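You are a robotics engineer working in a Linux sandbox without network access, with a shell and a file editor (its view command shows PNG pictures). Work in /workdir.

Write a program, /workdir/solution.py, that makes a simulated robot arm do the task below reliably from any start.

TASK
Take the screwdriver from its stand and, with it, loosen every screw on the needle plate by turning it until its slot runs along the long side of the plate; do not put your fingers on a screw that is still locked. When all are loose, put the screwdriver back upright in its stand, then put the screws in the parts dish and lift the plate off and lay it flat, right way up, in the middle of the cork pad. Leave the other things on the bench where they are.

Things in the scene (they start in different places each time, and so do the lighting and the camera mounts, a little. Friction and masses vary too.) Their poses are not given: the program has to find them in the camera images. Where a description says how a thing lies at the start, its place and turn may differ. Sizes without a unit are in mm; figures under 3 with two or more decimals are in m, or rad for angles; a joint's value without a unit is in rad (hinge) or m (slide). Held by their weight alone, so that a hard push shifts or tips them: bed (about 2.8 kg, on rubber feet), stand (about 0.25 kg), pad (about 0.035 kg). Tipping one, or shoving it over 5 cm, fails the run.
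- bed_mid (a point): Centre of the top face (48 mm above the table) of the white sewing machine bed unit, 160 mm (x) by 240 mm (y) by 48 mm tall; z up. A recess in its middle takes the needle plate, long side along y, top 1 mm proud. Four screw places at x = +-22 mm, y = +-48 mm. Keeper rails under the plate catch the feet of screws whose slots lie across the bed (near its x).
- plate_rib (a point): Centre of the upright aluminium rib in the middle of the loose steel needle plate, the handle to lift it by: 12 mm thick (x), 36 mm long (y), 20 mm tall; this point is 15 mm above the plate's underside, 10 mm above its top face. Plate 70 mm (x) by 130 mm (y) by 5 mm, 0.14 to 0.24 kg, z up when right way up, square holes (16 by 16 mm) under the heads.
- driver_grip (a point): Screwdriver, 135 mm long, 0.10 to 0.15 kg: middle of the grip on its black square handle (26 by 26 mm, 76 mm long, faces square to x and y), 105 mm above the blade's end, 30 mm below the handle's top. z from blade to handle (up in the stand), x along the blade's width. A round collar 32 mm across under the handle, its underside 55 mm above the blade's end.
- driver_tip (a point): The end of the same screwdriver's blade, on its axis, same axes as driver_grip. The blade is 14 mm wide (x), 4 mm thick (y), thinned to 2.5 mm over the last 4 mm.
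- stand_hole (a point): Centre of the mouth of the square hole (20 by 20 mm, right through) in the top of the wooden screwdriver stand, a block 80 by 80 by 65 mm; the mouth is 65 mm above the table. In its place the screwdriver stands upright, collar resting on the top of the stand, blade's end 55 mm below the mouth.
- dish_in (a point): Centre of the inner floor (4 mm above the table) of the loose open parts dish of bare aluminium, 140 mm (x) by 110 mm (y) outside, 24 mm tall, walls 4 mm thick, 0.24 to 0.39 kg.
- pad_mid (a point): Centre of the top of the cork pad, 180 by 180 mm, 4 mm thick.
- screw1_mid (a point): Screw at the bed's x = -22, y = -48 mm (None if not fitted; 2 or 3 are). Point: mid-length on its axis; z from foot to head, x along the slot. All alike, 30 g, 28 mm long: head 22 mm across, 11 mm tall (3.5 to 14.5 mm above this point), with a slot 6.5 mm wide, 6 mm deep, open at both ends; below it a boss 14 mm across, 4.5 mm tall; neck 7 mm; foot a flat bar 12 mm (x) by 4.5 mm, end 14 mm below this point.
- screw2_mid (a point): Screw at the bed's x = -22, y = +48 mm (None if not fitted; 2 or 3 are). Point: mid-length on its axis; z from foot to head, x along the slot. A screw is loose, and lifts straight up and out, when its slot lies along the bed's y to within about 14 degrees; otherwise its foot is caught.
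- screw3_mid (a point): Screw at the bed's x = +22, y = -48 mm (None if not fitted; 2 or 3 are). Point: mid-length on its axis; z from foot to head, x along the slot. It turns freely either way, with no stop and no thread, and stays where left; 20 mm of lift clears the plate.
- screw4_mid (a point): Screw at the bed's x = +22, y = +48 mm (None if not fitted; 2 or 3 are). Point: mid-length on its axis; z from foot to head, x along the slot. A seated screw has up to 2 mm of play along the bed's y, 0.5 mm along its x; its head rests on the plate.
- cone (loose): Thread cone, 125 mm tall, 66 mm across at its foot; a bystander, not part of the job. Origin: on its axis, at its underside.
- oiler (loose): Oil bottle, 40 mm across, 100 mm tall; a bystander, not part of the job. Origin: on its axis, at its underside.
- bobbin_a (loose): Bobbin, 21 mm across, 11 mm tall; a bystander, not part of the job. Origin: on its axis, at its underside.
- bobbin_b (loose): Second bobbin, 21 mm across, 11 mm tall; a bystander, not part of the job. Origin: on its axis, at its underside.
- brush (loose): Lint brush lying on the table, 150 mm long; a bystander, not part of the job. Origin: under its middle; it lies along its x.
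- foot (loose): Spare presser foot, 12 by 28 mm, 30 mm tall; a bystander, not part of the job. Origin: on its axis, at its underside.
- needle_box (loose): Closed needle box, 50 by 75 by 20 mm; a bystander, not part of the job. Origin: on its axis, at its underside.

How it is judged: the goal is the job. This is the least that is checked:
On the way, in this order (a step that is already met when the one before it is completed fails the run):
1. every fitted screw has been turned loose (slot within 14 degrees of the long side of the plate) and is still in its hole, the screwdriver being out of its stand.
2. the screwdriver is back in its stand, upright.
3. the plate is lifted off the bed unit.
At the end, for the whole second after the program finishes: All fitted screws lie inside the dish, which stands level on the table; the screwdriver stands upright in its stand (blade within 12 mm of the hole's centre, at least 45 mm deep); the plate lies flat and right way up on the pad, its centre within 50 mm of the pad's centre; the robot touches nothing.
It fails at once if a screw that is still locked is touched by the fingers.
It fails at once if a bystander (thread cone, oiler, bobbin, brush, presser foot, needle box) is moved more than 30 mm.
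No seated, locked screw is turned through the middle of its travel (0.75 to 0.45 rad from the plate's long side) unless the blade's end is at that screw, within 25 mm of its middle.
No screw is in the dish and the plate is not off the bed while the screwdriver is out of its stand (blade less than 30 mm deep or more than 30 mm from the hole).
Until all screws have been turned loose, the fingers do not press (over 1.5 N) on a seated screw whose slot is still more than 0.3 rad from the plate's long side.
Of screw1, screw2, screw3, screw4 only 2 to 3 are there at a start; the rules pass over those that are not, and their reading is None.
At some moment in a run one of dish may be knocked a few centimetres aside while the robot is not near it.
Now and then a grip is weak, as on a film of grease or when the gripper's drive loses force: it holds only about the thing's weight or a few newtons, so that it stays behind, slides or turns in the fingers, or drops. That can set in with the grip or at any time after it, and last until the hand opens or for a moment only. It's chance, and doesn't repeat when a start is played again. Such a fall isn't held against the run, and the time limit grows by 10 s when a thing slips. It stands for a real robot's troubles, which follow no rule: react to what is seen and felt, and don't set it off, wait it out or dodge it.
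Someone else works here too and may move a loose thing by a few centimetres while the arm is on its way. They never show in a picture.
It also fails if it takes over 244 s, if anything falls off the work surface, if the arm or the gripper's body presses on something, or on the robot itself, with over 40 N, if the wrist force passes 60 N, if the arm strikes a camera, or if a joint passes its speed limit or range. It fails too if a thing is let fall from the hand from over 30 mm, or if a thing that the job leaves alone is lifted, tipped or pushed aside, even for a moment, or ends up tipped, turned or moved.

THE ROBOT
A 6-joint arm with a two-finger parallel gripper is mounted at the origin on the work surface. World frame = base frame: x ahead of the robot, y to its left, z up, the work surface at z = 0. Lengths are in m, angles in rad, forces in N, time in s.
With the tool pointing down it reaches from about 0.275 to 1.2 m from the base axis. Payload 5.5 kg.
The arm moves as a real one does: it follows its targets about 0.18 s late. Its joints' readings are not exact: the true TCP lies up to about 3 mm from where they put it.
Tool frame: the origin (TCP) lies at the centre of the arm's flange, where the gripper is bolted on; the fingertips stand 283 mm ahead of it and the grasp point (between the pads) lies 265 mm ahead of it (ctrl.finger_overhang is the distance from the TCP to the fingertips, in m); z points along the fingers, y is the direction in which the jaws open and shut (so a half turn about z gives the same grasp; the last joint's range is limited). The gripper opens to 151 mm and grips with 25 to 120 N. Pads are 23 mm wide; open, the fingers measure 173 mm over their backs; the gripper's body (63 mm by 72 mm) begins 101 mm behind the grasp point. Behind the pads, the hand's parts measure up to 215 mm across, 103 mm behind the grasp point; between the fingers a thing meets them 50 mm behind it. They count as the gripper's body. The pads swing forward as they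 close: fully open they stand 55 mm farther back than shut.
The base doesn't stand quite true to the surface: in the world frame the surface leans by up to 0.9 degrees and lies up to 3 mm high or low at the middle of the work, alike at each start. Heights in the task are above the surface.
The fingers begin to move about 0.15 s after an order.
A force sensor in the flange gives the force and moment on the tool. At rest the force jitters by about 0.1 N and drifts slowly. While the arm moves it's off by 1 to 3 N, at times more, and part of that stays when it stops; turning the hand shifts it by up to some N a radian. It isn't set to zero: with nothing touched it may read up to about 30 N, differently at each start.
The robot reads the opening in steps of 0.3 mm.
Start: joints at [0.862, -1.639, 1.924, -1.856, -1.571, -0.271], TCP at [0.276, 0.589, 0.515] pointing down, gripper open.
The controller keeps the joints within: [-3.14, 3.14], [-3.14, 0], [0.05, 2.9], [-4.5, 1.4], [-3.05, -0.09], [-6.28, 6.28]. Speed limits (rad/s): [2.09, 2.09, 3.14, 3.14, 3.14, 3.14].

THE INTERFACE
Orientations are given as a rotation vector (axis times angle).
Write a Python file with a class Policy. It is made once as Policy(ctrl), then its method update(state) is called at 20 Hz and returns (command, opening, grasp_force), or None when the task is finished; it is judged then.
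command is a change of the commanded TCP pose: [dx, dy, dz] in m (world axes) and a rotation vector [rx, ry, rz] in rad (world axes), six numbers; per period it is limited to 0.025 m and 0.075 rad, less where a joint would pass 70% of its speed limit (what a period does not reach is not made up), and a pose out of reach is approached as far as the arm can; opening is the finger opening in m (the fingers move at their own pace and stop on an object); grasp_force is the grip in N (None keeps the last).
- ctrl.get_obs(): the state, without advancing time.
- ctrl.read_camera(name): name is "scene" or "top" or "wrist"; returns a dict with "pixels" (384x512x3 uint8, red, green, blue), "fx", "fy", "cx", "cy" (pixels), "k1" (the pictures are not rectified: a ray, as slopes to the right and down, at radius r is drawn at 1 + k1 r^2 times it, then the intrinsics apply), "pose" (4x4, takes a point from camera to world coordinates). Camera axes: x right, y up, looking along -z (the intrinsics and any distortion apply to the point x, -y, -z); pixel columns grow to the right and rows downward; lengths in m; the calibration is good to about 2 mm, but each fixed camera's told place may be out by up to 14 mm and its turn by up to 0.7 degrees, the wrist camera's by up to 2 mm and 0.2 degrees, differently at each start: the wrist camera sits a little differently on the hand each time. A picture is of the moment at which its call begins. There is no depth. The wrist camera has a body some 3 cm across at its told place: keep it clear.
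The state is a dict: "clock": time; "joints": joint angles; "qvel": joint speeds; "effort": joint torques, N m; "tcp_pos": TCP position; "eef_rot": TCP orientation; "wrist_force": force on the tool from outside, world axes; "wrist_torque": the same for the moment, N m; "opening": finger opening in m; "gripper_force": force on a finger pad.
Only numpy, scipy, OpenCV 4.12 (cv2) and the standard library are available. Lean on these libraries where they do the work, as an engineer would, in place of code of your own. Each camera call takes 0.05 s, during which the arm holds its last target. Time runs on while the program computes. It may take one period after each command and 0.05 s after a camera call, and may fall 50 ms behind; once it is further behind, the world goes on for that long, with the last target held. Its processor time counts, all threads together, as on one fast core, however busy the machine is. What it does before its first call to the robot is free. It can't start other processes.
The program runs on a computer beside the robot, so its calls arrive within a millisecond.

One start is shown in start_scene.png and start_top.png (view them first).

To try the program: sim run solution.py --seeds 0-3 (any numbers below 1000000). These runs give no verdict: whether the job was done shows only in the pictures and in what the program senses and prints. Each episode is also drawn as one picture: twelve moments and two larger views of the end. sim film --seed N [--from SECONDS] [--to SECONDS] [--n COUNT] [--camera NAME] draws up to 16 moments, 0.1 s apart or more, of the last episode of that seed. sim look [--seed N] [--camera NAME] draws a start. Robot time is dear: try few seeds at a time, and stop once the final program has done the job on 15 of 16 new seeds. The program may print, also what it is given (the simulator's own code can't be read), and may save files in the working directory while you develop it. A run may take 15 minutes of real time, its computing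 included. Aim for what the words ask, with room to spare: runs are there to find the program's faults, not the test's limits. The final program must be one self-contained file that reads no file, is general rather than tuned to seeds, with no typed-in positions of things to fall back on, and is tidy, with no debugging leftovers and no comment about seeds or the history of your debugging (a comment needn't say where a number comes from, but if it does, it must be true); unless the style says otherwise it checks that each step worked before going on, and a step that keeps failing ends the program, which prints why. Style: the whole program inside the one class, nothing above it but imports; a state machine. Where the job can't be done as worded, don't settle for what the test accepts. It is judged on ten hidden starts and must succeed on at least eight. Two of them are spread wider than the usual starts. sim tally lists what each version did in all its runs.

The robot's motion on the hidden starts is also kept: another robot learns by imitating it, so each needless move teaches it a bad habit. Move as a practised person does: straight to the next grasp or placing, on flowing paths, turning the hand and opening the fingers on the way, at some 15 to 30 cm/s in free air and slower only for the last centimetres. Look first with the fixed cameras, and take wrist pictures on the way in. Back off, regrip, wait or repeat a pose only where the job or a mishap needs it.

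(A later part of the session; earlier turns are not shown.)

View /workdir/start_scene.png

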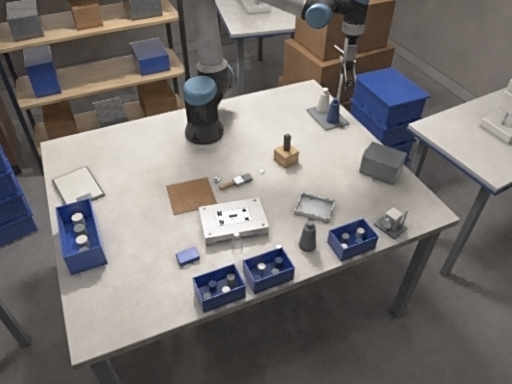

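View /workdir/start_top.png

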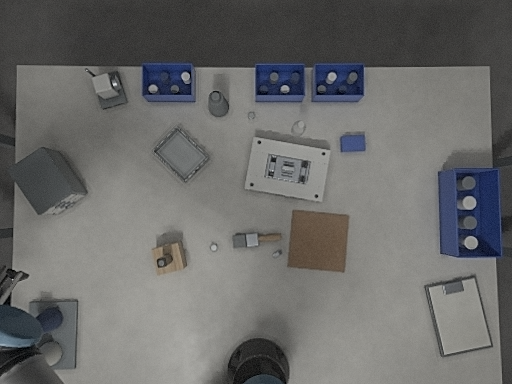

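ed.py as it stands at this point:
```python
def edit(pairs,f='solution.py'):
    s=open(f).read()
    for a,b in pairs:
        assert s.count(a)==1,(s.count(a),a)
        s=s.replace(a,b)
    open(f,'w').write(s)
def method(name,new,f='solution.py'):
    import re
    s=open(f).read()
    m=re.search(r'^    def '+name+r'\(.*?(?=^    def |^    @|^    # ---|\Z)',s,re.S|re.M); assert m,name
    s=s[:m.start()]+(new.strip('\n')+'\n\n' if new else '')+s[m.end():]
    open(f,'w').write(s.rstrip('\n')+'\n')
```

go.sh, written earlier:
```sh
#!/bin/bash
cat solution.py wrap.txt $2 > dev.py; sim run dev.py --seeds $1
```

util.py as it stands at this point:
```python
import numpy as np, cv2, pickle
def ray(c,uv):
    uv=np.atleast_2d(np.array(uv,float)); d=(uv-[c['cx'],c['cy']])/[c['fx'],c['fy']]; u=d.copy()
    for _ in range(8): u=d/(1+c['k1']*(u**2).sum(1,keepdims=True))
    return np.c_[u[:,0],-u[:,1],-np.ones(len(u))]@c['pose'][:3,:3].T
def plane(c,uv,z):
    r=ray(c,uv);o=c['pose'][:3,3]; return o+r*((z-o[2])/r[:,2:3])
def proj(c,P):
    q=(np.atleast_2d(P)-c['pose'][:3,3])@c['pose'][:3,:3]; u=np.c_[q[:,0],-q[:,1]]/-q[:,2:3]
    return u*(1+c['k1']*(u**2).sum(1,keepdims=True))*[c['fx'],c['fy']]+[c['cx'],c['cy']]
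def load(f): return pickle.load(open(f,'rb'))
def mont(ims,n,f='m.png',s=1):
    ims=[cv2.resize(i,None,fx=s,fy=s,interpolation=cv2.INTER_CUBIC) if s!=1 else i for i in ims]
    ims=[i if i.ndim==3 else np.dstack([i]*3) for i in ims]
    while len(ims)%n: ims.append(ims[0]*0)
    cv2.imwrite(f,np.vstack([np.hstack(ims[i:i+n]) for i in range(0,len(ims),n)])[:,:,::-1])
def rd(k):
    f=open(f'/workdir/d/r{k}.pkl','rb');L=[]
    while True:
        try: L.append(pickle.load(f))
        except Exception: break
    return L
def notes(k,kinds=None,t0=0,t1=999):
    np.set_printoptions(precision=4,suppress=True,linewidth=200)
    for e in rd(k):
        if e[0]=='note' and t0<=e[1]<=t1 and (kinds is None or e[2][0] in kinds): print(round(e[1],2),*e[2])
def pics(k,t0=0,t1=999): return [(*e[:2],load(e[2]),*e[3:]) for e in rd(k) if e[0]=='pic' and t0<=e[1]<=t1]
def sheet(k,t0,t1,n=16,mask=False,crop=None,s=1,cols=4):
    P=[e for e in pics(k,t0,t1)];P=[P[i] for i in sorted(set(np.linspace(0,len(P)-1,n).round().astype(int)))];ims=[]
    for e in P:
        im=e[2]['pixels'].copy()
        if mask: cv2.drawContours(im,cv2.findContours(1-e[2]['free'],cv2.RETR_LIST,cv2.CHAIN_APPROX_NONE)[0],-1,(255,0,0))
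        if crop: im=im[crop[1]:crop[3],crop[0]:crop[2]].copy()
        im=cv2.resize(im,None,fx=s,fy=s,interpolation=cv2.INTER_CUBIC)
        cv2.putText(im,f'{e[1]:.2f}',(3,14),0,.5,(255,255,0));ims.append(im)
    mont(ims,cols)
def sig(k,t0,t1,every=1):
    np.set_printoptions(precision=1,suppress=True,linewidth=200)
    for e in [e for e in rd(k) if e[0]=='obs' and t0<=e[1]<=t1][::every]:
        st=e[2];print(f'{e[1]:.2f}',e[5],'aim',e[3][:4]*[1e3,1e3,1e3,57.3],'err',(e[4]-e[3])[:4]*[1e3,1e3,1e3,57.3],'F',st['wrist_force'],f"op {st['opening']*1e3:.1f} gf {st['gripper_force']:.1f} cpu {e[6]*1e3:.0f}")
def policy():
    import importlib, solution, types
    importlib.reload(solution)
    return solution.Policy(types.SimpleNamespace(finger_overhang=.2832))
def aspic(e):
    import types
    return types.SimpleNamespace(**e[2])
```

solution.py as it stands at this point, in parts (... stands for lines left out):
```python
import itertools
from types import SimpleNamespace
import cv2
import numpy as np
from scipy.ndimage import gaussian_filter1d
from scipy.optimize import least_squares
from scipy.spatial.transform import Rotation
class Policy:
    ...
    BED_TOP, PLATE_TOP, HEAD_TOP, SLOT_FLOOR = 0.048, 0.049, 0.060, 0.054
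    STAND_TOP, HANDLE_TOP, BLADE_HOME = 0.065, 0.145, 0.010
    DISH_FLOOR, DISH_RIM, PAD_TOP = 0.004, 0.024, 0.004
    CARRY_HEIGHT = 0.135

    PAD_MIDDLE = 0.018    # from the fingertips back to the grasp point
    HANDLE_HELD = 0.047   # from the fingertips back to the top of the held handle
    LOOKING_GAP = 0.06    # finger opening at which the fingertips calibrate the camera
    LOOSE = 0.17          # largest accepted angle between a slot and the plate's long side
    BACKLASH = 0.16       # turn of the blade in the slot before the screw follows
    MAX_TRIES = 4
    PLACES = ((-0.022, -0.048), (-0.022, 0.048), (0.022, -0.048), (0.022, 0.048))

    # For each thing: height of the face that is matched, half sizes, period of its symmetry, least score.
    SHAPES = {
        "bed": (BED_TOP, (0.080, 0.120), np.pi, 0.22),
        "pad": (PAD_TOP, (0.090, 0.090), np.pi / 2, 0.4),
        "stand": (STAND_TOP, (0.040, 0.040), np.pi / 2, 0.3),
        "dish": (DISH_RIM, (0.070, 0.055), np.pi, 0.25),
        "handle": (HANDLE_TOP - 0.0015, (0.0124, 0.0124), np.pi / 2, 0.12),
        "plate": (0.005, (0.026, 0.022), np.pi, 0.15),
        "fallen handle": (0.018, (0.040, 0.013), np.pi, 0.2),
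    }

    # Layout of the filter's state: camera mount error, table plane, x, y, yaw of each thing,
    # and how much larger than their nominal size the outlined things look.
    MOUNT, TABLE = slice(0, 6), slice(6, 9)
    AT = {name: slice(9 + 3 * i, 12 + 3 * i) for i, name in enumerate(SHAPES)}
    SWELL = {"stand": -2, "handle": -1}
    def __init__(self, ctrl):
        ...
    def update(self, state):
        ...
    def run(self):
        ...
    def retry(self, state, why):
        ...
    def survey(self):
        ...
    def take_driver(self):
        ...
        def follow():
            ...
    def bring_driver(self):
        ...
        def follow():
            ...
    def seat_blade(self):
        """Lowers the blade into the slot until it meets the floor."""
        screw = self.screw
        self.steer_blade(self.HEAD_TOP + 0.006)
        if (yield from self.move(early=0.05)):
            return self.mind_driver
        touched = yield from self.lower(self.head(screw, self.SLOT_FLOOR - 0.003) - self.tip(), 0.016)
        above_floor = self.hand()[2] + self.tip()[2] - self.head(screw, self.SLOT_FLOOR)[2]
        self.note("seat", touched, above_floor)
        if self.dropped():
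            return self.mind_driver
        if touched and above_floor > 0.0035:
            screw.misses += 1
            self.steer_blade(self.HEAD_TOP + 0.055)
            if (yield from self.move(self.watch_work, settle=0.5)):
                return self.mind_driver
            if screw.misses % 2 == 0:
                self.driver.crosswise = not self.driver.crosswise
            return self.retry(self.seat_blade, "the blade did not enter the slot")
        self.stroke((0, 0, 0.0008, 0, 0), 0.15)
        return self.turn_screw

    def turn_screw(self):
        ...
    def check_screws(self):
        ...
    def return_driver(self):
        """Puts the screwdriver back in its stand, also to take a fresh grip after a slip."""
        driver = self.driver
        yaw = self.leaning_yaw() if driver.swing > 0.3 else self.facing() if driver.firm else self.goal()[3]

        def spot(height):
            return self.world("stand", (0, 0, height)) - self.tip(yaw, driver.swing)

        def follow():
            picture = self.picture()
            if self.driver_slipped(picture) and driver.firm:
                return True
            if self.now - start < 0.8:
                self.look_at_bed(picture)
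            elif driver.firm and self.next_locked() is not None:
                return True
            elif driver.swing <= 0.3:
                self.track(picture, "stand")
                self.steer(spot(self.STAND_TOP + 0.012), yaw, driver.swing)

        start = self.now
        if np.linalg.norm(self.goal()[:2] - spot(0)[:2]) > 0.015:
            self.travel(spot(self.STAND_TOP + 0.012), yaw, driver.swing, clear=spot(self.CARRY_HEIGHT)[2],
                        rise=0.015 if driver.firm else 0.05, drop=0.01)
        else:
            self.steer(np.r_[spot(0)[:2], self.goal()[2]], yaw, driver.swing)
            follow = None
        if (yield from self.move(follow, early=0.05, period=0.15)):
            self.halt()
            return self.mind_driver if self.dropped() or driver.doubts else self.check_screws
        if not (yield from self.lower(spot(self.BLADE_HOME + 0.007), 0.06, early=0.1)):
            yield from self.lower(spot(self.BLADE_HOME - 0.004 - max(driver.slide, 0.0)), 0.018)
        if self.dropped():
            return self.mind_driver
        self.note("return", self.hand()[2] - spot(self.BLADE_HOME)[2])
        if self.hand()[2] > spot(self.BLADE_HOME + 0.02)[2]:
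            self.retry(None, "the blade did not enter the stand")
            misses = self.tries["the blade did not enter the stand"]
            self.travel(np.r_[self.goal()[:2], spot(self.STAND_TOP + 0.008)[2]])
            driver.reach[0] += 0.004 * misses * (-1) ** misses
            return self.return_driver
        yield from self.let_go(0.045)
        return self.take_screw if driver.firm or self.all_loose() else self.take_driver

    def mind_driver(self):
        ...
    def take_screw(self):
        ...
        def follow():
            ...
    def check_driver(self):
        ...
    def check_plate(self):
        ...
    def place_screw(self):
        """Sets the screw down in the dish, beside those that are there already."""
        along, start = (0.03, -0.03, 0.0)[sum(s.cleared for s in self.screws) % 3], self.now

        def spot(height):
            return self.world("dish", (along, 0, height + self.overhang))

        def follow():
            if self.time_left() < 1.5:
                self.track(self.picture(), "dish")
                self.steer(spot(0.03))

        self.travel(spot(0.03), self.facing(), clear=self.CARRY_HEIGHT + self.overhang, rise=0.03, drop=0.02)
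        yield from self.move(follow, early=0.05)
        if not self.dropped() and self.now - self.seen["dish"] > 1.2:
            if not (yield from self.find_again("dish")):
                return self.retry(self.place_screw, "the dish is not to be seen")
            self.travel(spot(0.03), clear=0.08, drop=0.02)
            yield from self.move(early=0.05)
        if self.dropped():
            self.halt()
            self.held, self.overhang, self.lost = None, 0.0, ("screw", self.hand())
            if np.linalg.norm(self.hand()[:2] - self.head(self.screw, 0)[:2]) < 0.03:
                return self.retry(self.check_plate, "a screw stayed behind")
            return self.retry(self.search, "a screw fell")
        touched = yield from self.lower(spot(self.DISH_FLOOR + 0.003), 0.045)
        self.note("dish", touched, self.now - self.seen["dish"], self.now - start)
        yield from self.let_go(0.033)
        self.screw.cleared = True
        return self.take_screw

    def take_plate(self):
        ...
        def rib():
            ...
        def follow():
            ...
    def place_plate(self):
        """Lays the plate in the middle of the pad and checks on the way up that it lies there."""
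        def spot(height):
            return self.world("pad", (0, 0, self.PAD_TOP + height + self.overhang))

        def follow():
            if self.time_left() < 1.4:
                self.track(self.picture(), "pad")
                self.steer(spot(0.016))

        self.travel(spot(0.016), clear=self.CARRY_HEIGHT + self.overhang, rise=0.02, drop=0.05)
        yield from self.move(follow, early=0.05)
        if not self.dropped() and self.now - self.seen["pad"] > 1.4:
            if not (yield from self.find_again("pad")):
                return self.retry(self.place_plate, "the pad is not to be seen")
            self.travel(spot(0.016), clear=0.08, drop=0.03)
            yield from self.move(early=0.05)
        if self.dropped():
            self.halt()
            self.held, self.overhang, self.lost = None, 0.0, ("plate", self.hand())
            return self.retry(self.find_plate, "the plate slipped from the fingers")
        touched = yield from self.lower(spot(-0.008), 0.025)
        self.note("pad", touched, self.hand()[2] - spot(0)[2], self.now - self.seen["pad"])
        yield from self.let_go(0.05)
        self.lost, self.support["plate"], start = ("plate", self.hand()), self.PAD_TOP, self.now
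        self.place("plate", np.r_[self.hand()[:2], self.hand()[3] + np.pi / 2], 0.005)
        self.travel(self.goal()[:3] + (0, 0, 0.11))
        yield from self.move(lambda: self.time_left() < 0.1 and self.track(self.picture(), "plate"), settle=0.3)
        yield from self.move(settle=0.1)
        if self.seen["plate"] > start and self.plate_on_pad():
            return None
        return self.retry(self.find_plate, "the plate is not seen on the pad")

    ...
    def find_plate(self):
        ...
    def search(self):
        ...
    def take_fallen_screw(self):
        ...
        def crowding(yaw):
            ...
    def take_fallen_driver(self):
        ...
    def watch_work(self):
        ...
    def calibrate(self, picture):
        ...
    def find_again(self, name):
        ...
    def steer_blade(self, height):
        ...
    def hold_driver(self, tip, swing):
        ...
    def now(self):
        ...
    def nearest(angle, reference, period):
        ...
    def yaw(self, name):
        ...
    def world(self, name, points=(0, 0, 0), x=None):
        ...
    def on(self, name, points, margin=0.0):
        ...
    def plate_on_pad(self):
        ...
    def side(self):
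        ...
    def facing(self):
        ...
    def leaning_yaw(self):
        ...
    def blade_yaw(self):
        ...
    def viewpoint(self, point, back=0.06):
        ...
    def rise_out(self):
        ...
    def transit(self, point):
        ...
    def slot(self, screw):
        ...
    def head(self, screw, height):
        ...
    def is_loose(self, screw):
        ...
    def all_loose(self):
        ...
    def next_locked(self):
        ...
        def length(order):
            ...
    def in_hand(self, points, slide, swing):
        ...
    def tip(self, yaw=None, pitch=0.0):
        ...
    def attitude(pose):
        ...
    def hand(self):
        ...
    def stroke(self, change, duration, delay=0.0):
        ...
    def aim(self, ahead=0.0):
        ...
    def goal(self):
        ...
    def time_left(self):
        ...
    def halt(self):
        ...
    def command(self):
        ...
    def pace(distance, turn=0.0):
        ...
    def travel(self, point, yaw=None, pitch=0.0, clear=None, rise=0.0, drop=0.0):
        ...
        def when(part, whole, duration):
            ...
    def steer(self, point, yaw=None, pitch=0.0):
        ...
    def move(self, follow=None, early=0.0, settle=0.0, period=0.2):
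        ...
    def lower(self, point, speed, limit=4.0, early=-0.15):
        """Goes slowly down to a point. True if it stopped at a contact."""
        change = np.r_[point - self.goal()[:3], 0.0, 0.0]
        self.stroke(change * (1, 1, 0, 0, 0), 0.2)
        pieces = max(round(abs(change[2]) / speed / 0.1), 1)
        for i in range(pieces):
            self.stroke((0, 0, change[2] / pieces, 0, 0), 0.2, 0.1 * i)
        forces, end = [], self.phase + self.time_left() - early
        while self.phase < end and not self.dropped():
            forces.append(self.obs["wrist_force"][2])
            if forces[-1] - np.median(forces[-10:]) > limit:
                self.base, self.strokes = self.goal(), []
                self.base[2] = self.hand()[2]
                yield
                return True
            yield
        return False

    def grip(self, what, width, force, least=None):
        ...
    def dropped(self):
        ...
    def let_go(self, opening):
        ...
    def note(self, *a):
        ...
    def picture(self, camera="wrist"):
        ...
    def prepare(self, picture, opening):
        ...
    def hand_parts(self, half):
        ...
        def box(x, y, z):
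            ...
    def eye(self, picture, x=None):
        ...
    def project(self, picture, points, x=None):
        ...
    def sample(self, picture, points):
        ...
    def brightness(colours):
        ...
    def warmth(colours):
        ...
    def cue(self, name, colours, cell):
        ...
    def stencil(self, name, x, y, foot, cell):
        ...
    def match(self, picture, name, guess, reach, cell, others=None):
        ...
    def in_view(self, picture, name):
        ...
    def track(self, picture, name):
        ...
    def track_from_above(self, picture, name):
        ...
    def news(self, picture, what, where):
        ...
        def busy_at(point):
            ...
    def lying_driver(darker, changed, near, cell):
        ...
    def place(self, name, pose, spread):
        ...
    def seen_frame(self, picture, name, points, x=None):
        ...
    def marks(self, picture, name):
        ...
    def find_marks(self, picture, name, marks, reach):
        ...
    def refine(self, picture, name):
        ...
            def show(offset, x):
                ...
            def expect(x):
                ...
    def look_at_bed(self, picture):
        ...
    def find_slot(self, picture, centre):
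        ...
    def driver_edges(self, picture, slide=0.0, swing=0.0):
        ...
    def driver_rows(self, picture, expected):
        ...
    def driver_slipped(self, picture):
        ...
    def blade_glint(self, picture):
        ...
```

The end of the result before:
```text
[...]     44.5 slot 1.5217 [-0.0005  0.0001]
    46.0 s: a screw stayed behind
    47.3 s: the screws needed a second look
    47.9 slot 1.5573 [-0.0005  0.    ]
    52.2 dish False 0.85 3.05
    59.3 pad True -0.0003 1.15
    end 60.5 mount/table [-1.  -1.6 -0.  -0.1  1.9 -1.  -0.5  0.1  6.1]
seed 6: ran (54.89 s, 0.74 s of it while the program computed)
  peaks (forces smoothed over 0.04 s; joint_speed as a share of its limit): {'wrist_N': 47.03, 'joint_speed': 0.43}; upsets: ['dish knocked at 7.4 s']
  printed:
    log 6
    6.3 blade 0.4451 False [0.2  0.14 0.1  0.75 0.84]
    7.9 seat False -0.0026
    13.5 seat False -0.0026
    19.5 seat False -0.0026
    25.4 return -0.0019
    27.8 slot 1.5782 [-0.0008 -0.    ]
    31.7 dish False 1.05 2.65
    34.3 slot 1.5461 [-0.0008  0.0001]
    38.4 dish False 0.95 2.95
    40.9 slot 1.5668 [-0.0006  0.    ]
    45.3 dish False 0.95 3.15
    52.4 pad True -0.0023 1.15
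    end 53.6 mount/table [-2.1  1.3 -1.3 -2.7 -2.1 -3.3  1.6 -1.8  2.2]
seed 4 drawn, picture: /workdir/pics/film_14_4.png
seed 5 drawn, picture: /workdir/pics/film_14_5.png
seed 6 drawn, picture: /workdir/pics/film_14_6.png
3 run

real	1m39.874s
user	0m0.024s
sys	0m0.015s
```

```bash
cd /workdir; python3 - <<'E'
from ed import *
edit([("""        while _os.path.exists(f'/workdir/d/r{k}.pkl'): k += 1
        s._f = open(f'/workdir/d/r{k}.pkl', 'wb'); print""","""        while True:
            try: s._f = open(f'/workdir/d/r{k}.pkl', 'xb'); break
            except FileExistsError: k += 1
        print""")],'wrap.txt')
E
cat >> util.py <<'E'
def peaks(k,thr=9):
    O=[e for e in rd(k) if e[0]=='obs'];F=np.array([e[2]['wrist_force'] for e in O])
    from scipy.ndimage import median_filter
    D=F-median_filter(F,(61,1),mode='nearest');n=np.linalg.norm(D,axis=1)
    for i in range(1,len(n)-1):
        if n[i]>thr and n[i]==n[max(i-10,0):i+10].max(): print(k,f'{O[i][1]:.2f}',O[i][5],D[i].round(1))
E
python3 -c "
from util import *
peaks(7);sig(7,44.5,46.2);sig(7,38.8,39.9);sig(7,55.3,56.6,2);sig(7,58.6,59.6)"
```

View /workdir/pics/film_14_5.png

```text
7 8.74 turn_screw [-1.4 -0.  12.1]
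7 22.14 turn_screw [-1.3  0.8 10.1]
7 28.89 return_driver [-3.4 -1.7 22. ]
7 32.89 take_screw [-1.7  0.9  9.4]
7 39.39 take_screw [-1.1  0.6 10. ]
7 45.59 take_screw [-1.5  0.8  9. ]
7 49.04 take_screw [-1.3  1.   9.2]
7 55.69 take_plate [ 1.1  0.8 23.1]
7 59.34 place_plate [-7.2 10.8 42.3]
44.54 take_screw aim [ 653.8 -114.3   69.5   84. ] err [ 0.2  0.8 10.7 -0. ] F [  1.3 -15.2  -3.3] op 32.9 gf 0.0 cpu 0
44.59 take_screw aim [ 653.8 -114.3   67.9   84. ] err [ 0.   0.4  8.9 -0. ] F [  1.6 -15.   -2.6] op 32.9 gf 0.0 cpu 0
44.64 take_screw aim [ 653.8 -114.3   66.2   84. ] err [-0.   0.2  8.  -0. ] F [  1.7 -14.8  -2.4] op 32.9 gf 0.0 cpu 0
44.69 take_screw aim [ 653.8 -114.3   64.5   84. ] err [-0.   0.1  7.7 -0. ] F [  2.2 -14.9  -2.9] op 32.9 gf 0.0 cpu 0
44.74 take_screw aim [ 653.8 -114.3   62.9   84. ] err [-0.   0.1  7.5 -0. ] F [  1.9 -15.7  -3. ] op 32.9 gf 0.0 cpu 0
44.79 take_screw aim [ 653.8 -114.3   61.2   84. ] err [ 0.   0.   7.5 -0. ] F [  1.8 -15.3  -2.5] op 32.9 gf 0.0 cpu 0
44.84 take_screw aim [ 653.8 -114.3   59.5   84. ] err [ 0.   0.   7.4 -0. ] F [  2.1 -15.1  -2.1] op 32.9 gf 0.0 cpu 0
44.89 take_screw aim [ 653.8 -114.3   57.9   84. ] err [ 0.   0.   7.4 -0. ] F [  1.4 -15.1  -2.3] op 32.9 gf 0.0 cpu 0
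44.94 take_screw aim [ 653.8 -114.3   56.2   84. ] err [ 0.  -0.   7.4 -0. ] F [  1.2 -14.6  -2.3] op 32.9 gf 0.0 cpu 0
44.99 take_screw aim [ 653.8 -114.3   54.5   84. ] err [ 0.  -0.   7.4 -0. ] F [  1.3 -14.4  -2.6] op 32.9 gf 0.0 cpu 0
45.04 take_screw aim [ 653.8 -114.3   52.9   84. ] err [ 0.  -0.   7.4 -0. ] F [  1.2 -14.6  -2.7] op 32.9 gf 0.0 cpu 0
45.09 take_screw aim [ 653.8 -114.3   51.7   84. ] err [ 0.  -0.   6.9 -0. ] F [  1.3 -14.3  -2.3] op 32.9 gf 0.0 cpu 0
45.14 take_screw aim [ 653.8 -114.3   51.2   84. ] err [ 0.  -0.   5.7 -0. ] F [  1.5 -14.6  -1.8] op 32.9 gf 0.0 cpu 0
45.19 take_screw aim [ 653.8 -114.3   51.2   84. ] err [-0.  -0.   4.1 -0. ] F [  1.  -14.9  -2.2] op 32.9 gf 0.0 cpu 0
45.24 take_screw aim [ 653.8 -114.3   51.2   84. ] err [-0.   0.   2.7 -0. ] F [  1.6 -14.5  -2.6] op 32.9 gf 0.0 cpu 1
45.29 take_screw aim [ 653.8 -114.3   51.2   84. ] err [-0.1  0.   1.7 -0. ] F [  2.  -14.7  -3.1] op 32.9 gf 0.0 cpu 0
45.34 take_screw aim [ 653.8 -114.3   51.2   84. ] err [-0.1  0.   1.  -0. ] F [  1.5 -14.8  -3. ] op 32.9 gf 0.0 cpu 0
45.39 take_screw aim [ 653.8 -114.3   51.2   84. ] err [-0.1  0.   0.6 -0. ] F [  1.4 -14.5  -2.4] op 32.9 gf 0.0 cpu 0
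45.44 take_screw aim [ 653.8 -114.3   51.2   84. ] err [-0.   0.   0.4 -0. ] F [  1.6 -15.   -2.9] op 32.9 gf 0.0 cpu 1
45.49 take_screw aim [ 653.8 -114.3   51.2   84. ] err [-0.   0.   0.2 -0. ] F [  1.8 -14.9  -2.7] op 32.9 gf 0.0 cpu 0
45.54 take_screw aim [ 653.8 -114.3   51.2   84. ] err [-0.   0.   0.1 -0. ] F [  1.5 -14.7  -2.6] op 26.8 gf 0.0 cpu 0
45.59 take_screw aim [ 653.8 -114.3   51.2   84. ] err [ 0.  -0.   0.1 -0. ] F [  0.1 -14.    6.5] op 19.1 gf 18.6 cpu 0
45.64 take_screw aim [ 653.8 -114.3   51.2   84. ] err [ 0.4 -0.2  0.4  0. ] F [  0.7 -14.5   2.9] op 17.3 gf 29.7 cpu 1
45.69 place_screw aim [ 653.8 -114.3   52.4   84. ] err [ 0.4 -0.2 -0.8  0. ] F [  0.6 -14.4   2.7] op 17.3 gf 29.7 cpu 0
45.74 place_screw aim [ 653.8 -114.3   55.9   84. ] err [ 0.3 -0.2 -4.3  0. ] F [  2.1 -15.2  -1.2] op 17.3 gf 30.5 cpu 0
45.79 place_screw aim [ 653.8 -114.3   61.6   84. ] err [ 0.2 -0.1 -9.9 -0. ] F [  1.6 -15.2  -3.1] op 17.3 gf 30.7 cpu 0
45.84 place_screw aim [ 653.8 -114.3   69.2   84. ] err [ -0.1   0.  -16.9  -0. ] F [  2.  -14.8  -3.4] op 20.6 gf 6.0 cpu 0
45.89 place_screw aim [ 653.8 -114.3   78.3   84. ] err [ -0.2   0.1 -24.1  -0. ] F [  2.  -14.7  -3.1] op 21.5 gf 0.0 cpu 0
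45.94 place_screw aim [ 653.9 -113.9   88.6   84. ] err [ -0.4  -0.2 -30.9  -0. ] F [  1.1 -14.5  -3.9] op 18.8 gf 1.1 cpu 0
45.99 place_screw aim [ 654.4 -112.2   99.5   84. ] err [ -0.9  -1.9 -36.8  -0. ] F [  2.2 -14.5  -4.2] op 16.8 gf 0.0 cpu 1
46.04 check_plate aim [ 654.2 -110.4  109.9   84. ] err [ -0.6  -3.6 -40.5  -0. ] F [  1.  -15.1  -4.3] op 5.3 gf 0.0 cpu 0
46.09 check_plate aim [ 652.2 -110.5  116.4   84. ] err [  1.6  -3.2 -39.   -0. ] F [  1.6 -14.3  -2.9] op 0.3 gf 0.0 cpu 0
46.14 check_plate aim [ 648.7 -112.7  117.2   84. ] err [  5.4  -0.4 -30.8  -0. ] F [  2.3 -14.8  -2.7] op 0.0 gf 0.0 cpu 0
46.19 check_plate aim [ 644.3 -115.6  117.2   84. ] err [  9.7   3.2 -21.8  -0. ] F [  2.8 -14.8  -2. ] op 0.0 gf 0.0 cpu 0
38.84 take_screw aim [664.1 -18.9  53.4  84. ] err [ 0.  -0.   7.4 -0. ] F [  1.5 -15.5  -2.8] op 32.9 gf 0.0 cpu 0
38.89 take_screw aim [664.1 -18.9  52.2  84. ] err [ 0.  -0.   6.9 -0. ] F [  1.8 -15.1  -2.7] op 32.9 gf 0.0 cpu 0
38.94 take_screw aim [664.1 -18.9  51.8  84. ] err [ 0.  -0.   5.7 -0. ] F [  1.5 -15.2  -2.7] op 32.9 gf 0.0 cpu 0
38.99 take_screw aim [664.1 -18.9  51.8  84. ] err [-0.   0.   4.1 -0. ] F [  1.5 -14.8  -2.7] op 32.9 gf 0.0 cpu 0
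39.04 take_screw aim [664.1 -18.9  51.8  84. ] err [-0.   0.   2.7 -0. ] F [  1.8 -14.8  -3.1] op 32.9 gf 0.0 cpu 0
39.09 take_screw aim [664.1 -18.9  51.8  84. ] err [-0.1  0.   1.7 -0. ] F [  1.8 -15.1  -2.6] op 32.9 gf 0.0 cpu 0
39.14 take_screw aim [664.1 -18.9  51.8  84. ] err [-0.1  0.   1.  -0. ] F [  1.7 -15.1  -2.3] op 32.9 gf 0.0 cpu 0
39.19 take_screw aim [664.1 -18.9  51.8  84. ] err [-0.1  0.   0.6 -0. ] F [  1.8 -15.2  -2.3] op 32.9 gf 0.0 cpu 0
39.24 take_screw aim [664.1 -18.9  51.8  84. ] err [-0.   0.   0.4 -0. ] F [  1.6 -14.8  -2.1] op 32.9 gf 0.0 cpu 0
39.29 take_screw aim [664.1 -18.9  51.8  84. ] err [-0.   0.   0.2 -0. ] F [  2.  -14.9  -2.5] op 32.9 gf 0.0 cpu 0
39.34 take_screw aim [664.1 -18.9  51.8  84. ] err [-0.   0.   0.1 -0. ] F [  1.4 -14.9  -2.6] op 26.8 gf 0.0 cpu 0
39.39 take_screw aim [664.1 -18.9  51.8  84. ] err [ 0.  -0.   0.1 -0. ] F [  0.4 -14.5   7.5] op 19.1 gf 18.8 cpu 0
39.44 take_screw aim [664.1 -18.9  51.8  84. ] err [ 0.4 -0.1  0.4 -0. ] F [  0.8 -14.9   3.3] op 17.3 gf 29.7 cpu 0
39.49 place_screw aim [664.1 -18.9  52.9  84. ] err [ 0.4 -0.1 -0.8  0. ] F [  0.7 -14.7   3.2] op 17.3 gf 29.7 cpu 1
39.54 place_screw aim [664.1 -18.9  56.5  84. ] err [ 0.4 -0.1 -4.3  0. ] F [  0.8 -14.7   3.1] op 17.3 gf 29.7 cpu 1
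39.59 place_screw aim [664.1 -18.9  62.1  84. ] err [ 0.3 -0.1 -9.8 -0. ] F [  2.4 -14.8  -1.3] op 17.3 gf 29.9 cpu 0
39.64 place_screw aim [664.1 -18.9  69.7  84. ] err [ -0.   -0.  -16.8  -0. ] F [  1.5 -14.9  -3.9] op 17.3 gf 30.0 cpu 0
39.69 place_screw aim [664.1 -18.9  78.9  84. ] err [ -0.2   0.1 -24.1  -0. ] F [  1.5 -14.4  -3.8] op 17.3 gf 30.0 cpu 0
39.74 place_screw aim [664.1 -18.4  89.1  84. ] err [ -0.4  -0.4 -30.9  -0. ] F [  0.8 -14.9  -4.5] op 17.3 gf 30.0 cpu 0
39.79 place_screw aim [664.6 -16.3 100.   84. ] err [ -0.9  -2.5 -36.8  -0. ] F [  1.1 -14.8  -4.1] op 17.3 gf 30.0 cpu 0
39.84 place_screw aim [665.5 -12.4 111.1  84. ] err [ -1.7  -6.2 -41.2  -0. ] F [  1.2 -14.5  -4.5] op 17.3 gf 30.0 cpu 0
39.89 place_screw aim [667.8  -1.8 129.1  84. ] err [ -3.3 -15.3 -42.1  -0. ] F [  1.7 -15.4  -4. ] op 17.3 gf 30.0 cpu 4
55.34 take_plate aim [637.4 -64.3  51.5  84. ] err [-0.1  0.   2.  -0. ] F [  1.6 -15.   -3.1] op 32.9 gf 0.0 cpu 0
55.44 take_plate aim [637.4 -64.3  51.5  84. ] err [-0.1  0.   0.7 -0. ] F [  1.4 -14.7  -2.7] op 32.9 gf 0.0 cpu 0
55.54 take_plate aim [637.4 -64.3  51.5  84. ] err [-0.   0.   0.3 -0. ] F [  1.3 -15.1  -2.2] op 32.9 gf 0.0 cpu 0
55.64 take_plate aim [637.4 -64.3  51.5  84. ] err [-0.   0.   0.1 -0. ] F [  1.5 -15.1  -2.5] op 18.8 gf 0.0 cpu 0
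55.74 take_plate aim [637.4 -64.3  51.5  84. ] err [ 0.5 -0.2  0.5  0. ] F [  1.1 -14.7   2.4] op 8.8 gf 46.1 cpu 0
55.84 place_plate aim [637.4 -64.3  56.2  84. ] err [ 0.5 -0.2 -4.3  0. ] F [  1.1 -14.8   2.8] op 8.8 gf 46.1 cpu 0
55.94 place_plate aim [637.4 -64.3  69.6  84. ] err [ -0.1   0.  -17.   -0. ] F [  1.1 -14.6  -5.8] op 8.8 gf 45.2 cpu 0
56.04 place_plate aim [636.6 -66.2  88.7  84. ] err [  0.3   2.  -30.9  -0. ] F [  1.9 -15.5  -6.2] op 8.8 gf 45.2 cpu 0
56.14 place_plate aim [633.7 -72.6 109.6  84. ] err [  3.1   8.  -40.1  -0. ] F [  1.2 -15.   -6.1] op 8.8 gf 45.2 cpu 0
56.24 place_plate aim [628.8 -83.5 128.1  84. ] err [  7.2  16.3 -41.8   0. ] F [  2.1 -13.2  -5.2] op 8.8 gf 45.2 cpu 0
56.34 place_plate aim [622.  -98.6 140.1  84. ] err [ 11.5  25.2 -35.    0. ] F [  2.1 -14.7  -4.9] op 8.8 gf 45.3 cpu 0
56.44 place_plate aim [ 613.5 -117.5  143.5   84. ] err [ 15.7  33.9 -21.1   0. ] F [  1.7 -14.   -3.9] op 8.8 gf 45.3 cpu 0
56.54 place_plate aim [ 603.6 -139.6  143.5   84. ] err [19.5 41.9 -9.2  0. ] F [  1.7 -14.3  -3.5] op 8.8 gf 45.3 cpu 0
58.64 place_plate aim [ 484.  -432.    19.7   84. ] err [-0.4  0.4  6.1 -0. ] F [  1.4 -15.8  -5.2] op 8.8 gf 45.3 cpu 0
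58.69 place_plate aim [ 484.  -432.    18.5   84. ] err [-0.3  0.3  5.7 -0. ] F [  1.6 -14.9  -4.8] op 8.8 gf 45.3 cpu 0
58.74 place_plate aim [ 484.  -432.    17.3   84. ] err [-0.2  0.2  5.5 -0. ] F [  1.1 -15.   -4.8] op 8.8 gf 45.3 cpu 0
58.79 place_plate aim [ 484.  -432.    16.1   84. ] err [-0.2  0.2  5.3 -0. ] F [  1.  -14.9  -4.9] op 8.8 gf 45.3 cpu 0
58.84 place_plate aim [ 484.  -432.    14.9   84. ] err [-0.1  0.2  5.2 -0. ] F [  0.9 -15.2  -4.2] op 8.8 gf 45.3 cpu 1
58.89 place_plate aim [ 484.  -432.    13.7   84. ] err [-0.1  0.2  5.2 -0. ] F [  1.7 -14.7  -4.2] op 8.8 gf 45.3 cpu 0
58.94 place_plate aim [ 484.  -432.    12.5   84. ] err [-0.1  0.2  5.2 -0. ] F [  1.5 -14.9  -4.3] op 8.8 gf 45.3 cpu 0
58.99 place_plate aim [ 484.  -432.    11.3   84. ] err [-0.1  0.2  5.1 -0. ] F [  1.7 -15.4  -4.7] op 8.8 gf 45.3 cpu 1
59.04 place_plate aim [ 484.  -432.    10.1   84. ] err [-0.1  0.2  5.1 -0. ] F [  1.3 -15.   -4.5] op 8.8 gf 45.3 cpu 0
59.09 place_plate aim [ 484.  -432.     8.9   84. ] err [-0.1  0.2  5.1 -0. ] F [  1.5 -15.2  -4.4] op 8.8 gf 45.3 cpu 0
59.14 place_plate aim [ 484.  -432.     7.7   84. ] err [-0.1  0.2  5.1 -0. ] F [  1.9 -14.9  -4.3] op 8.8 gf 45.3 cpu 1
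59.19 place_plate aim [ 484.  -432.     6.5   84. ] err [-0.1  0.2  5.1 -0. ] F [  1.7 -14.6  -4.3] op 8.8 gf 45.3 cpu 0
59.24 place_plate aim [ 484.  -432.     5.3   84. ] err [-0.1  0.2  5.1 -0. ] F [  1.9 -15.1  -4.3] op 8.8 gf 45.3 cpu 0
59.29 place_plate aim [ 484.  -432.     9.5   84. ] err [ 0.1 -0.1  0.   0. ] F [-2.3 -8.8 23.3] op 8.8 gf 49.1 cpu 0
59.34 place_plate aim [ 484.  -432.     9.5   84. ] err [ 0.6 -0.8 -0.1  0. ] F [-5.8 -4.1 38.8] op 8.8 gf 51.5 cpu 0
59.39 place_plate aim [ 484.  -432.     9.5   84. ] err [ 0.8 -1.2  0.   0. ] F [-3.5 -7.7 26.3] op 8.8 gf 49.8 cpu 0
59.44 place_plate aim [ 484.  -432.     9.5   84. ] err [ 0.7 -1.1  0.1  0. ] F [  1.4 -15.3   9. ] op 8.8 gf 47.2 cpu 0
59.49 place_plate aim [ 484.  -432.     9.5   84. ] err [ 0.6 -1.   0.2  0. ] F [  2.5 -16.9   2.8] op 8.8 gf 46.3 cpu 0
59.54 place_plate aim [ 484.  -432.     9.5   84. ] err [ 0.2 -0.4 -0.1  0. ] F [  1.5 -14.8  -3.2] op 15.0 gf 0.0 cpu 0
59.59 place_plate aim [ 484.  -432.    10.7   84. ] err [ 0.1 -0.1 -1.4  0. ] F [  1.3 -14.8  -2.7] op 22.9 gf 0.0 cpu 0
```

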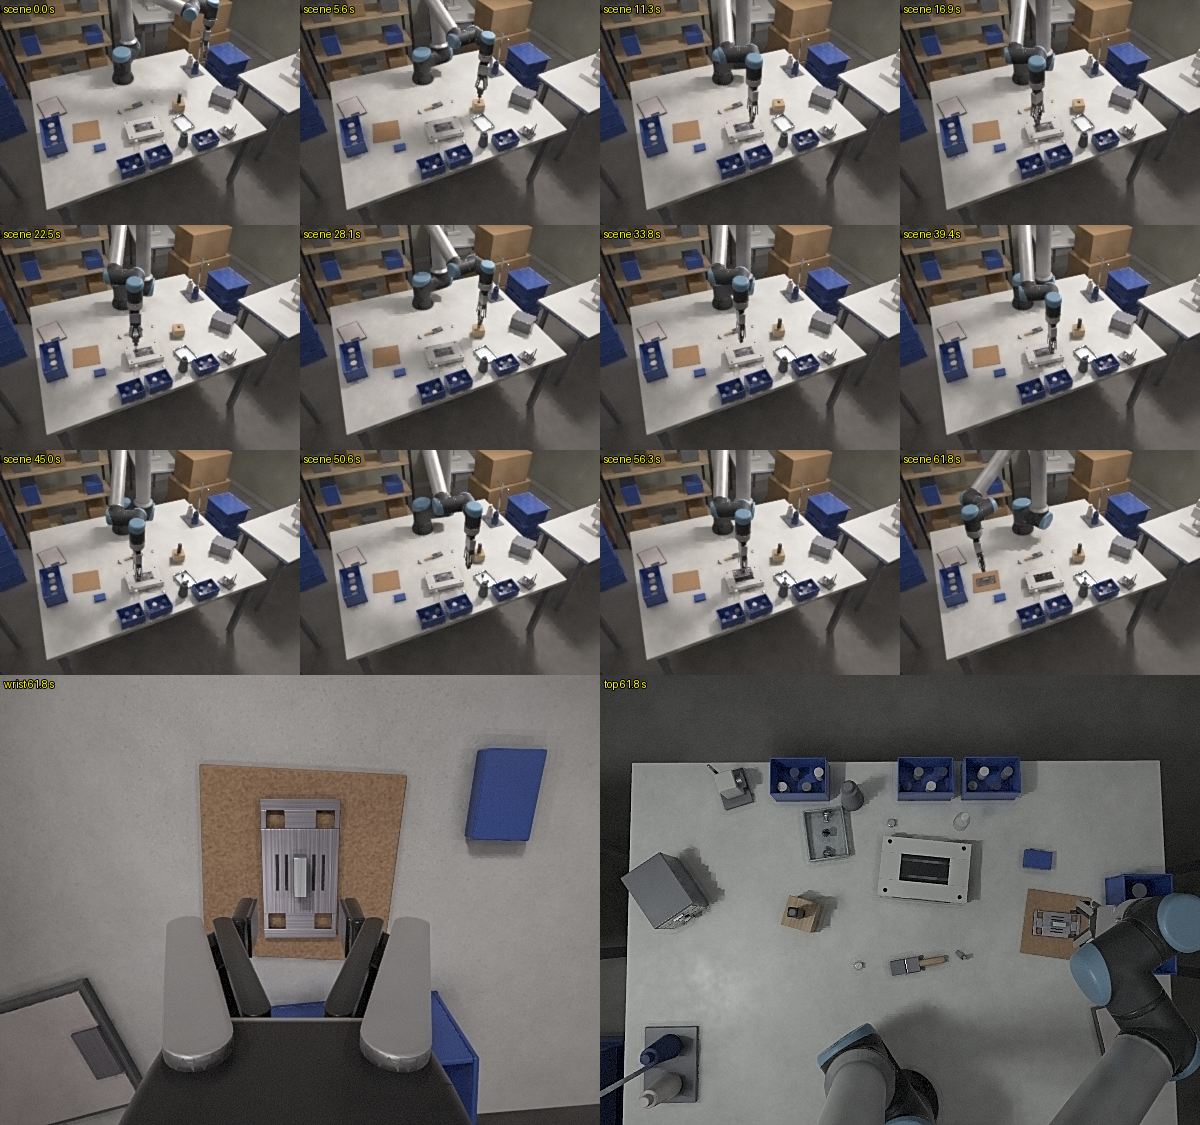

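```bash
cd /workdir; cat > t7.py <<'E'
from util import *
import sys
np.set_printoptions(precision=2,suppress=True,linewidth=200)
k=int(sys.argv[1]);P=pics(k,0,float(sys.argv[2]));p=policy();p.table_mid=P[1][3][9:11].copy()
for e in P[1:]:
    x=e[3];print(f'{e[1]:.2f}',e[4],'stand',p.world('stand',x=x)*1e3,'handle',p.world('handle',x=x)[:2]*1e3,'bed',p.world('bed',x=x)*1e3,'m',x[:6]*1e3,x[-2:]*1e3)
E
python3 t7.py 7 30 | awk 'NR<32 || NR%6==0'; python3 -c "
from util import *
notes(7,['refine'],0,4.5)"
```

```text
1.14 None stand [523. 261.   0.] handle [0. 0.] bed [634. -63.   0.] m [0. 0. 0. 0. 0. 0.] [0. 0.]
1.34 None stand [523. 261.   0.] handle [0. 0.] bed [634. -63.   0.] m [0. 0. 0. 0. 0. 0.] [0. 0.]
1.54 None stand [523. 261.   0.] handle [0. 0.] bed [634. -63.   0.] m [0. 0. 0. 0. 0. 0.] [0. 0.]
1.74 None stand [523. 261.   0.] handle [0. 0.] bed [634. -63.   0.] m [-1.19 -1.29 -0.07 -0.84  0.8   1.25] [0. 0.]
1.94 None stand [523. 261.   0.] handle [0. 0.] bed [634. -63.   0.] m [-1.22 -1.33  0.1  -0.86  0.82  1.51] [0. 0.]
2.14 None stand [523. 261.   0.] handle [0. 0.] bed [634. -63.   0.] m [-1.26 -1.34  0.09 -0.87  0.83  1.59] [0. 0.]
2.34 None stand [523. 261.   0.] handle [0. 0.] bed [634. -63.   0.] m [-1.28 -1.35  0.07 -0.88  0.83  1.49] [0. 0.]
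2.54 None stand [523. 261.   0.] handle [0. 0.] bed [634. -63.   0.] m [-1.28 -1.35  0.07 -0.88  0.83  1.49] [0. 0.]
2.74 None stand [519.29 264.92   1.88] handle [520.5  268.38] bed [634.   -63.     0.98] m [-1.26 -1.36  0.05 -0.84  0.92  1.49] [ 0.05 -0.02]
2.94 None stand [519.38 268.31   1.18] handle [519.17 268.26] bed [634.   -63.    -1.57] m [-1.5  -1.59  0.1   0.13 -0.1   1.3 ] [ 0.02 -0.02]
3.14 None stand [519.33 268.24   0.58] handle [519.06 268.07] bed [634.   -63.    -2.17] m [-1.57 -1.57  0.1  -0.01 -0.41  1.18] [0.05 0.01]
3.34 None stand [519.16 268.23   0.37] handle [518.89 267.96] bed [634.   -63.    -2.46] m [-1.63 -1.51  0.08 -0.32 -0.62  1.05] [0.07 0.03]
4.99 driver stand [519.03 268.31   0.49] handle [518.76 267.96] bed [634.   -63.    -2.47] m [-1.63 -1.45  0.06 -0.62 -0.55  1.01] [0.08 0.04]
5.04 driver stand [519.03 268.31   0.49] handle [518.76 267.96] bed [634.   -63.    -2.47] m [-1.63 -1.45  0.06 -0.62 -0.55  1.01] [0.08 0.04]
5.19 driver stand [519.03 268.31   0.49] handle [518.76 267.96] bed [634.   -63.    -2.47] m [-1.63 -1.45  0.06 -0.62 -0.55  1.01] [0.08 0.04]
5.34 driver stand [519.03 268.31   0.49] handle [518.76 267.96] bed [634.   -63.    -2.47] m [-1.63 -1.45  0.06 -0.62 -0.55  1.01] [0.08 0.04]
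5.49 driver stand [519.03 268.31   0.49] handle [518.76 267.96] bed [634.   -63.    -2.47] m [-1.63 -1.45  0.06 -0.62 -0.55  1.01] [0.08 0.04]
5.64 driver stand [519.03 268.31   0.49] handle [518.76 267.96] bed [634.   -63.    -2.47] m [-1.63 -1.45  0.06 -0.62 -0.55  1.01] [0.08 0.04]
5.79 driver stand [519.03 268.31   0.49] handle [518.76 267.96] bed [634.   -63.    -2.47] m [-1.63 -1.45  0.06 -0.62 -0.55  1.01] [0.08 0.04]
5.94 driver stand [519.03 268.31   0.49] handle [518.76 267.96] bed [634.   -63.    -2.47] m [-1.63 -1.45  0.06 -0.62 -0.55  1.01] [0.08 0.04]
6.09 driver stand [519.03 268.31   0.49] handle [518.76 267.96] bed [634.   -63.    -2.47] m [-1.63 -1.45  0.06 -0.62 -0.55  1.01] [0.08 0.04]
6.24 driver stand [519.03 268.31   0.49] handle [518.76 267.96] bed [634.   -63.    -2.47] m [-1.63 -1.45  0.06 -0.62 -0.55  1.01] [0.08 0.04]
6.39 driver stand [519.03 268.31   0.49] handle [518.76 267.96] bed [634.   -63.    -2.47] m [-1.63 -1.45  0.06 -0.62 -0.55  1.01] [0.08 0.04]
6.54 driver stand [519.03 268.31   0.49] handle [518.76 267.96] bed [634.   -63.    -2.47] m [-1.63 -1.45  0.06 -0.62 -0.55  1.01] [0.08 0.04]
6.69 driver stand [519.03 268.31   0.49] handle [518.76 267.96] bed [634.   -63.    -2.47] m [-1.63 -1.45  0.06 -0.62 -0.55  1.01] [0.08 0.04]
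6.84 driver stand [519.21 268.12   0.89] handle [519.24 267.68] bed [637.76 -63.74  -1.27] m [-1.77 -1.43  0.02 -0.75 -1.19  0.91] [0.04 0.03]
6.99 driver stand [519.28 268.1    1.02] handle [519.34 267.71] bed [637.74 -63.8   -1.19] m [-1.82 -1.47  0.01 -0.6  -1.38  0.85] [0.03 0.03]
7.14 driver stand [519.29 268.09   1.03] handle [519.34 267.7 ] bed [637.7  -63.88  -1.16] m [-1.8  -1.49  0.01 -0.51 -1.33  0.75] [0.02 0.02]
8.74 driver stand [519.37 268.1    0.93] handle [519.56 267.68] bed [637.74 -63.96  -1.02] m [-1.76 -1.52  0.01 -0.36 -1.16  0.56] [0.03 0.03]
9.04 driver stand [519.49 267.91   1.06] handle [519.86 267.6 ] bed [637.55 -64.24  -0.7 ] m [-1.99 -1.51  0.04 -0.31 -2.22 -0.24] [0.02 0.03]
9.34 driver stand [519.54 267.85   1.03] handle [520.01 267.55] bed [637.51 -64.36  -0.56] m [-2.06 -1.52  0.05 -0.23 -2.54 -0.53] [0.02 0.03]
10.84 driver stand [519.65 268.03   0.74] handle [520.3  267.64] bed [637.73 -64.22  -0.51] m [-1.86 -1.61  0.02  0.06 -1.52 -0.48] [0.04 0.05]
12.24 driver stand [519.74 268.2    1.1 ] handle [520.47 267.88] bed [637.81 -64.04  -0.5 ] m [-1.74 -1.56  0.01 -0.17 -0.87 -0.45] [0.   0.03]
13.44 driver stand [519.78 268.26   0.94] handle [520.56 267.88] bed [637.88 -64.12  -0.54] m [-1.58 -1.6   0.01  0.02 -0.28 -0.46] [0.02 0.04]
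15.79 driver stand [519.73 268.34   0.9 ] handle [520.5  267.92] bed [637.69 -64.23  -0.57] m [-1.47 -1.58 -0.02 -0.15  0.28 -0.98] [0.02 0.04]
17.59 driver stand [519.72 268.34   0.81] handle [520.52 267.89] bed [637.63 -64.28  -0.53] m [-1.49 -1.58 -0.04 -0.19  0.27 -1.14] [0.03 0.04]
19.09 driver stand [519.75 268.39   0.87] handle [520.56 267.97] bed [637.64 -64.2   -0.6 ] m [-1.38 -1.62 -0.07 -0.07  0.62 -1.17] [0.02 0.04]
20.29 driver stand [519.77 268.43   0.81] handle [520.64 267.98] bed [637.75 -64.28  -0.61] m [-1.3  -1.64 -0.08 -0.    0.9  -1.07] [0.02 0.04]
22.74 driver stand [519.75 268.39   0.76] handle [520.56 267.91] bed [637.69 -64.25  -0.55] m [-1.34 -1.64 -0.07  0.04  0.78 -1.09] [0.03 0.04]
24.54 driver stand [519.73 268.37   0.69] handle [520.54 267.86] bed [637.65 -64.27  -0.5 ] m [-1.35 -1.63 -0.06  0.01  0.76 -1.08] [0.04 0.05]
25.59 driver stand [519.79 268.42   0.91] handle [520.63 267.94] bed [637.74 -64.26  -0.49] m [-1.21 -1.61 -0.04 -0.04  1.19 -1.11] [0.02 0.04]
26.49 driver stand [519.69 268.5    0.94] handle [520.6  267.94] bed [637.73 -64.26  -0.49] m [-1.24 -1.58 -0.03 -0.15  1.11 -1.15] [-0.02  0.04]
1.59 refine fingers 14 14 14 0.07 1.8
1.79 refine fingers 14 14 14 0.04 0.5
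1.99 refine fingers 14 14 14 0.04 0.3
2.19 refine fingers 14 14 14 0.04 0.2
2.59 refine stand 24 19 16 0.11 2.7
2.59 refine handle 24 24 24 0.03 0.5
2.79 refine stand 23 14 9 0.22 11.9
2.79 refine stand 24 21 16 0.36 9.1
2.79 refine handle 24 24 24 0.04 1.5
2.99 refine stand 24 17 17 0.14 3.5
2.99 refine handle 24 24 24 0.06 1.3
3.19 refine stand 22 14 14 0.15 1.9
3.19 refine handle 24 24 24 0.08 2.3
3.39 refine stand 21 13 13 0.2 2.5
3.39 refine handle 24 24 24 0.06 2.6
```

```bash
cd /workdir; python3 - <<'E'
from ed import *
edit([('HANDLE_TOP - 0.0015, (0.0124, 0.0124)','HANDLE_TOP - 0.0025, (0.0124, 0.0124)'),
('BACKLASH = 0.16 ','BACKLASH = 0.18 '),
('self.SLOT_FLOOR - 0.003) - self.tip(), 0.016)','self.SLOT_FLOOR - 0.004) - self.tip(), 0.016)'),
('above_floor > 0.0035','above_floor > 0.003'),
('self.stroke((0, 0, 0.0008, 0, 0), 0.15)','self.stroke((0, 0, 0.0003, 0, 0), 0.15)'),
('self.base[2] = self.hand()[2]\n','self.base[2] = self.hand()[2] + 0.04 * speed\n'),
('(0.03, -0.03, 0.0)[','(0.028, -0.028, 0.0)['),
('''        touched = yield from self.lower(spot(-0.008), 0.025)
''','''        touched = (yield from self.lower(spot(0.005), 0.022, early=0.1)) or (yield from self.lower(spot(-0.006), 0.009, limit=3.0))
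'''),
('max(driver.slide, 0.0)), 0.018)','max(driver.slide, 0.0)), 0.014)'),
('spot(self.BLADE_HOME + 0.007), 0.06','spot(self.BLADE_HOME + 0.005), 0.06'),
])
E
cat > inj_cross.txt <<'E'
_n = Policy.nearest
_tr = Policy.travel
def _travel(s, point, yaw=None, *a, **k):
    if yaw == 0.0: yaw = 1.5
    return _tr(s, point, yaw, *a, **k)
Policy.travel = _travel
E
cat > inj_drop.txt <<'E'
PLAN = {'screw': [0.13], 'plate': [0.17]}
def AFTER(s, r):
    if s.held != getattr(s, '_h', None): s._h = s.held; s._p0 = s.hand()[:2]
    if s.held and PLAN.get(s.held) and np.linalg.norm(s.hand()[:2] - s._p0) > PLAN[s.held][0]:
        PLAN[s.held].pop(0); s._until = s.now + 0.12; s._op = s.obs['opening'] + 0.012; print('INJECT', s.held, round(s.now, 1))
    if s.now < getattr(s, '_until', 0): return r[0], s._op, r[2]
    return r
E
cat inj_cross.txt inj_drop.txt > inj.txt; ./go.sh 6-7 inj.txt
```

```text
seed 6: ran (72.81 s, 0.66 s of it while the program computed)
  peaks (forces smoothed over 0.04 s; joint_speed as a share of its limit): {'wrist_N': 20.78, 'joint_speed': 0.47}; upsets: ['dish knocked at 7.4 s']
  printed:
    log 8
    8.0 blade 2.0176 True [0.23 0.03 0.   0.01 0.01 0.01 0.01 0.   0.   0.   0.   0.02]
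    9.5 seat True -0.002
    15.3 seat True -0.0014
    22.4 seat True -0.0015
    29.5 return -0.0019
    32.4 slot 1.5766 [0.0001 0.    ]
    INJECT screw 34.8
    35.3 s: a screw fell
    38.3 level 0.13297513
    38.3 news {'middle': array([0.60087214, 0.24203715]), 'heading': 0.0, 'support': np.float64(0.0)}
    44.9 dish False 1.05 2.25
    47.2 slot 1.578 [-0.0003 -0.    ]
    51.0 dish False 0.85 2.65
    53.5 slot 1.5877 [0.0003 0.    ]
    57.8 dish False 0.9 3.1
    INJECT plate 62.8
    63.3 s: the plate slipped from the fingers
    70.3 pad True -0.0038 1.95
    end 71.5 mount/table [-1.2  0.6 -1.8 -0.1  0.8 -2.3  1.2 -1.5  7.5]
seed 7: ran (74.28 s, 0.72 s of it while the program computed)
  peaks (forces smoothed over 0.04 s; joint_speed as a share of its limit): {'wrist_N': 24.22, 'joint_speed': 0.47}; upsets: ['dish knocked at 11.9 s']
  printed:
    log 9
    3.1 s: the screwdriver is not in its stand
    5.2 level 0.013719011
    5.2 news None
    5.2 s: the driver cannot be found
    11.3 blade 1.9776 True [0.11 0.04 0.4  0.02 0.01 0.02 0.02 0.01 0.   0.01 0.01 0.01 0.57]
    12.9 seat True -0.0019
    19.3 seat True -0.0014
    25.5 seat True -0.0014
    31.9 return -0.0008
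    34.5 slot 1.5527 [ 0.0003 -0.    ]
    INJECT screw 37.0
    37.5 dish False 0.15 1.75
    39.9 slot 1.5721 [0.0001 0.    ]
    41.5 s: a screw stayed behind
    42.8 s: the screws needed a second look
    43.4 slot 1.5791 [0.0002 0.    ]
    47.9 dish False 0.85 3.25
    50.5 slot 1.5703 [ 0.0002 -0.    ]
    54.7 dish False 0.85 3.05
    INJECT plate 59.8
    60.2 s: the plate slipped from the fingers
    64.5 s: the plate slipped from the fingers
    71.7 pad True 0.0006 1.4
    end 73.0 mount/table [ 0.6  0.6  0.1 -0.7  3.7 -4.3  0.9 -0.5  7.7]
seed 6 drawn, picture: /workdir/pics/film_16_6.png
seed 7 drawn, picture: /workdir/pics/film_16_7.png
2 run
```

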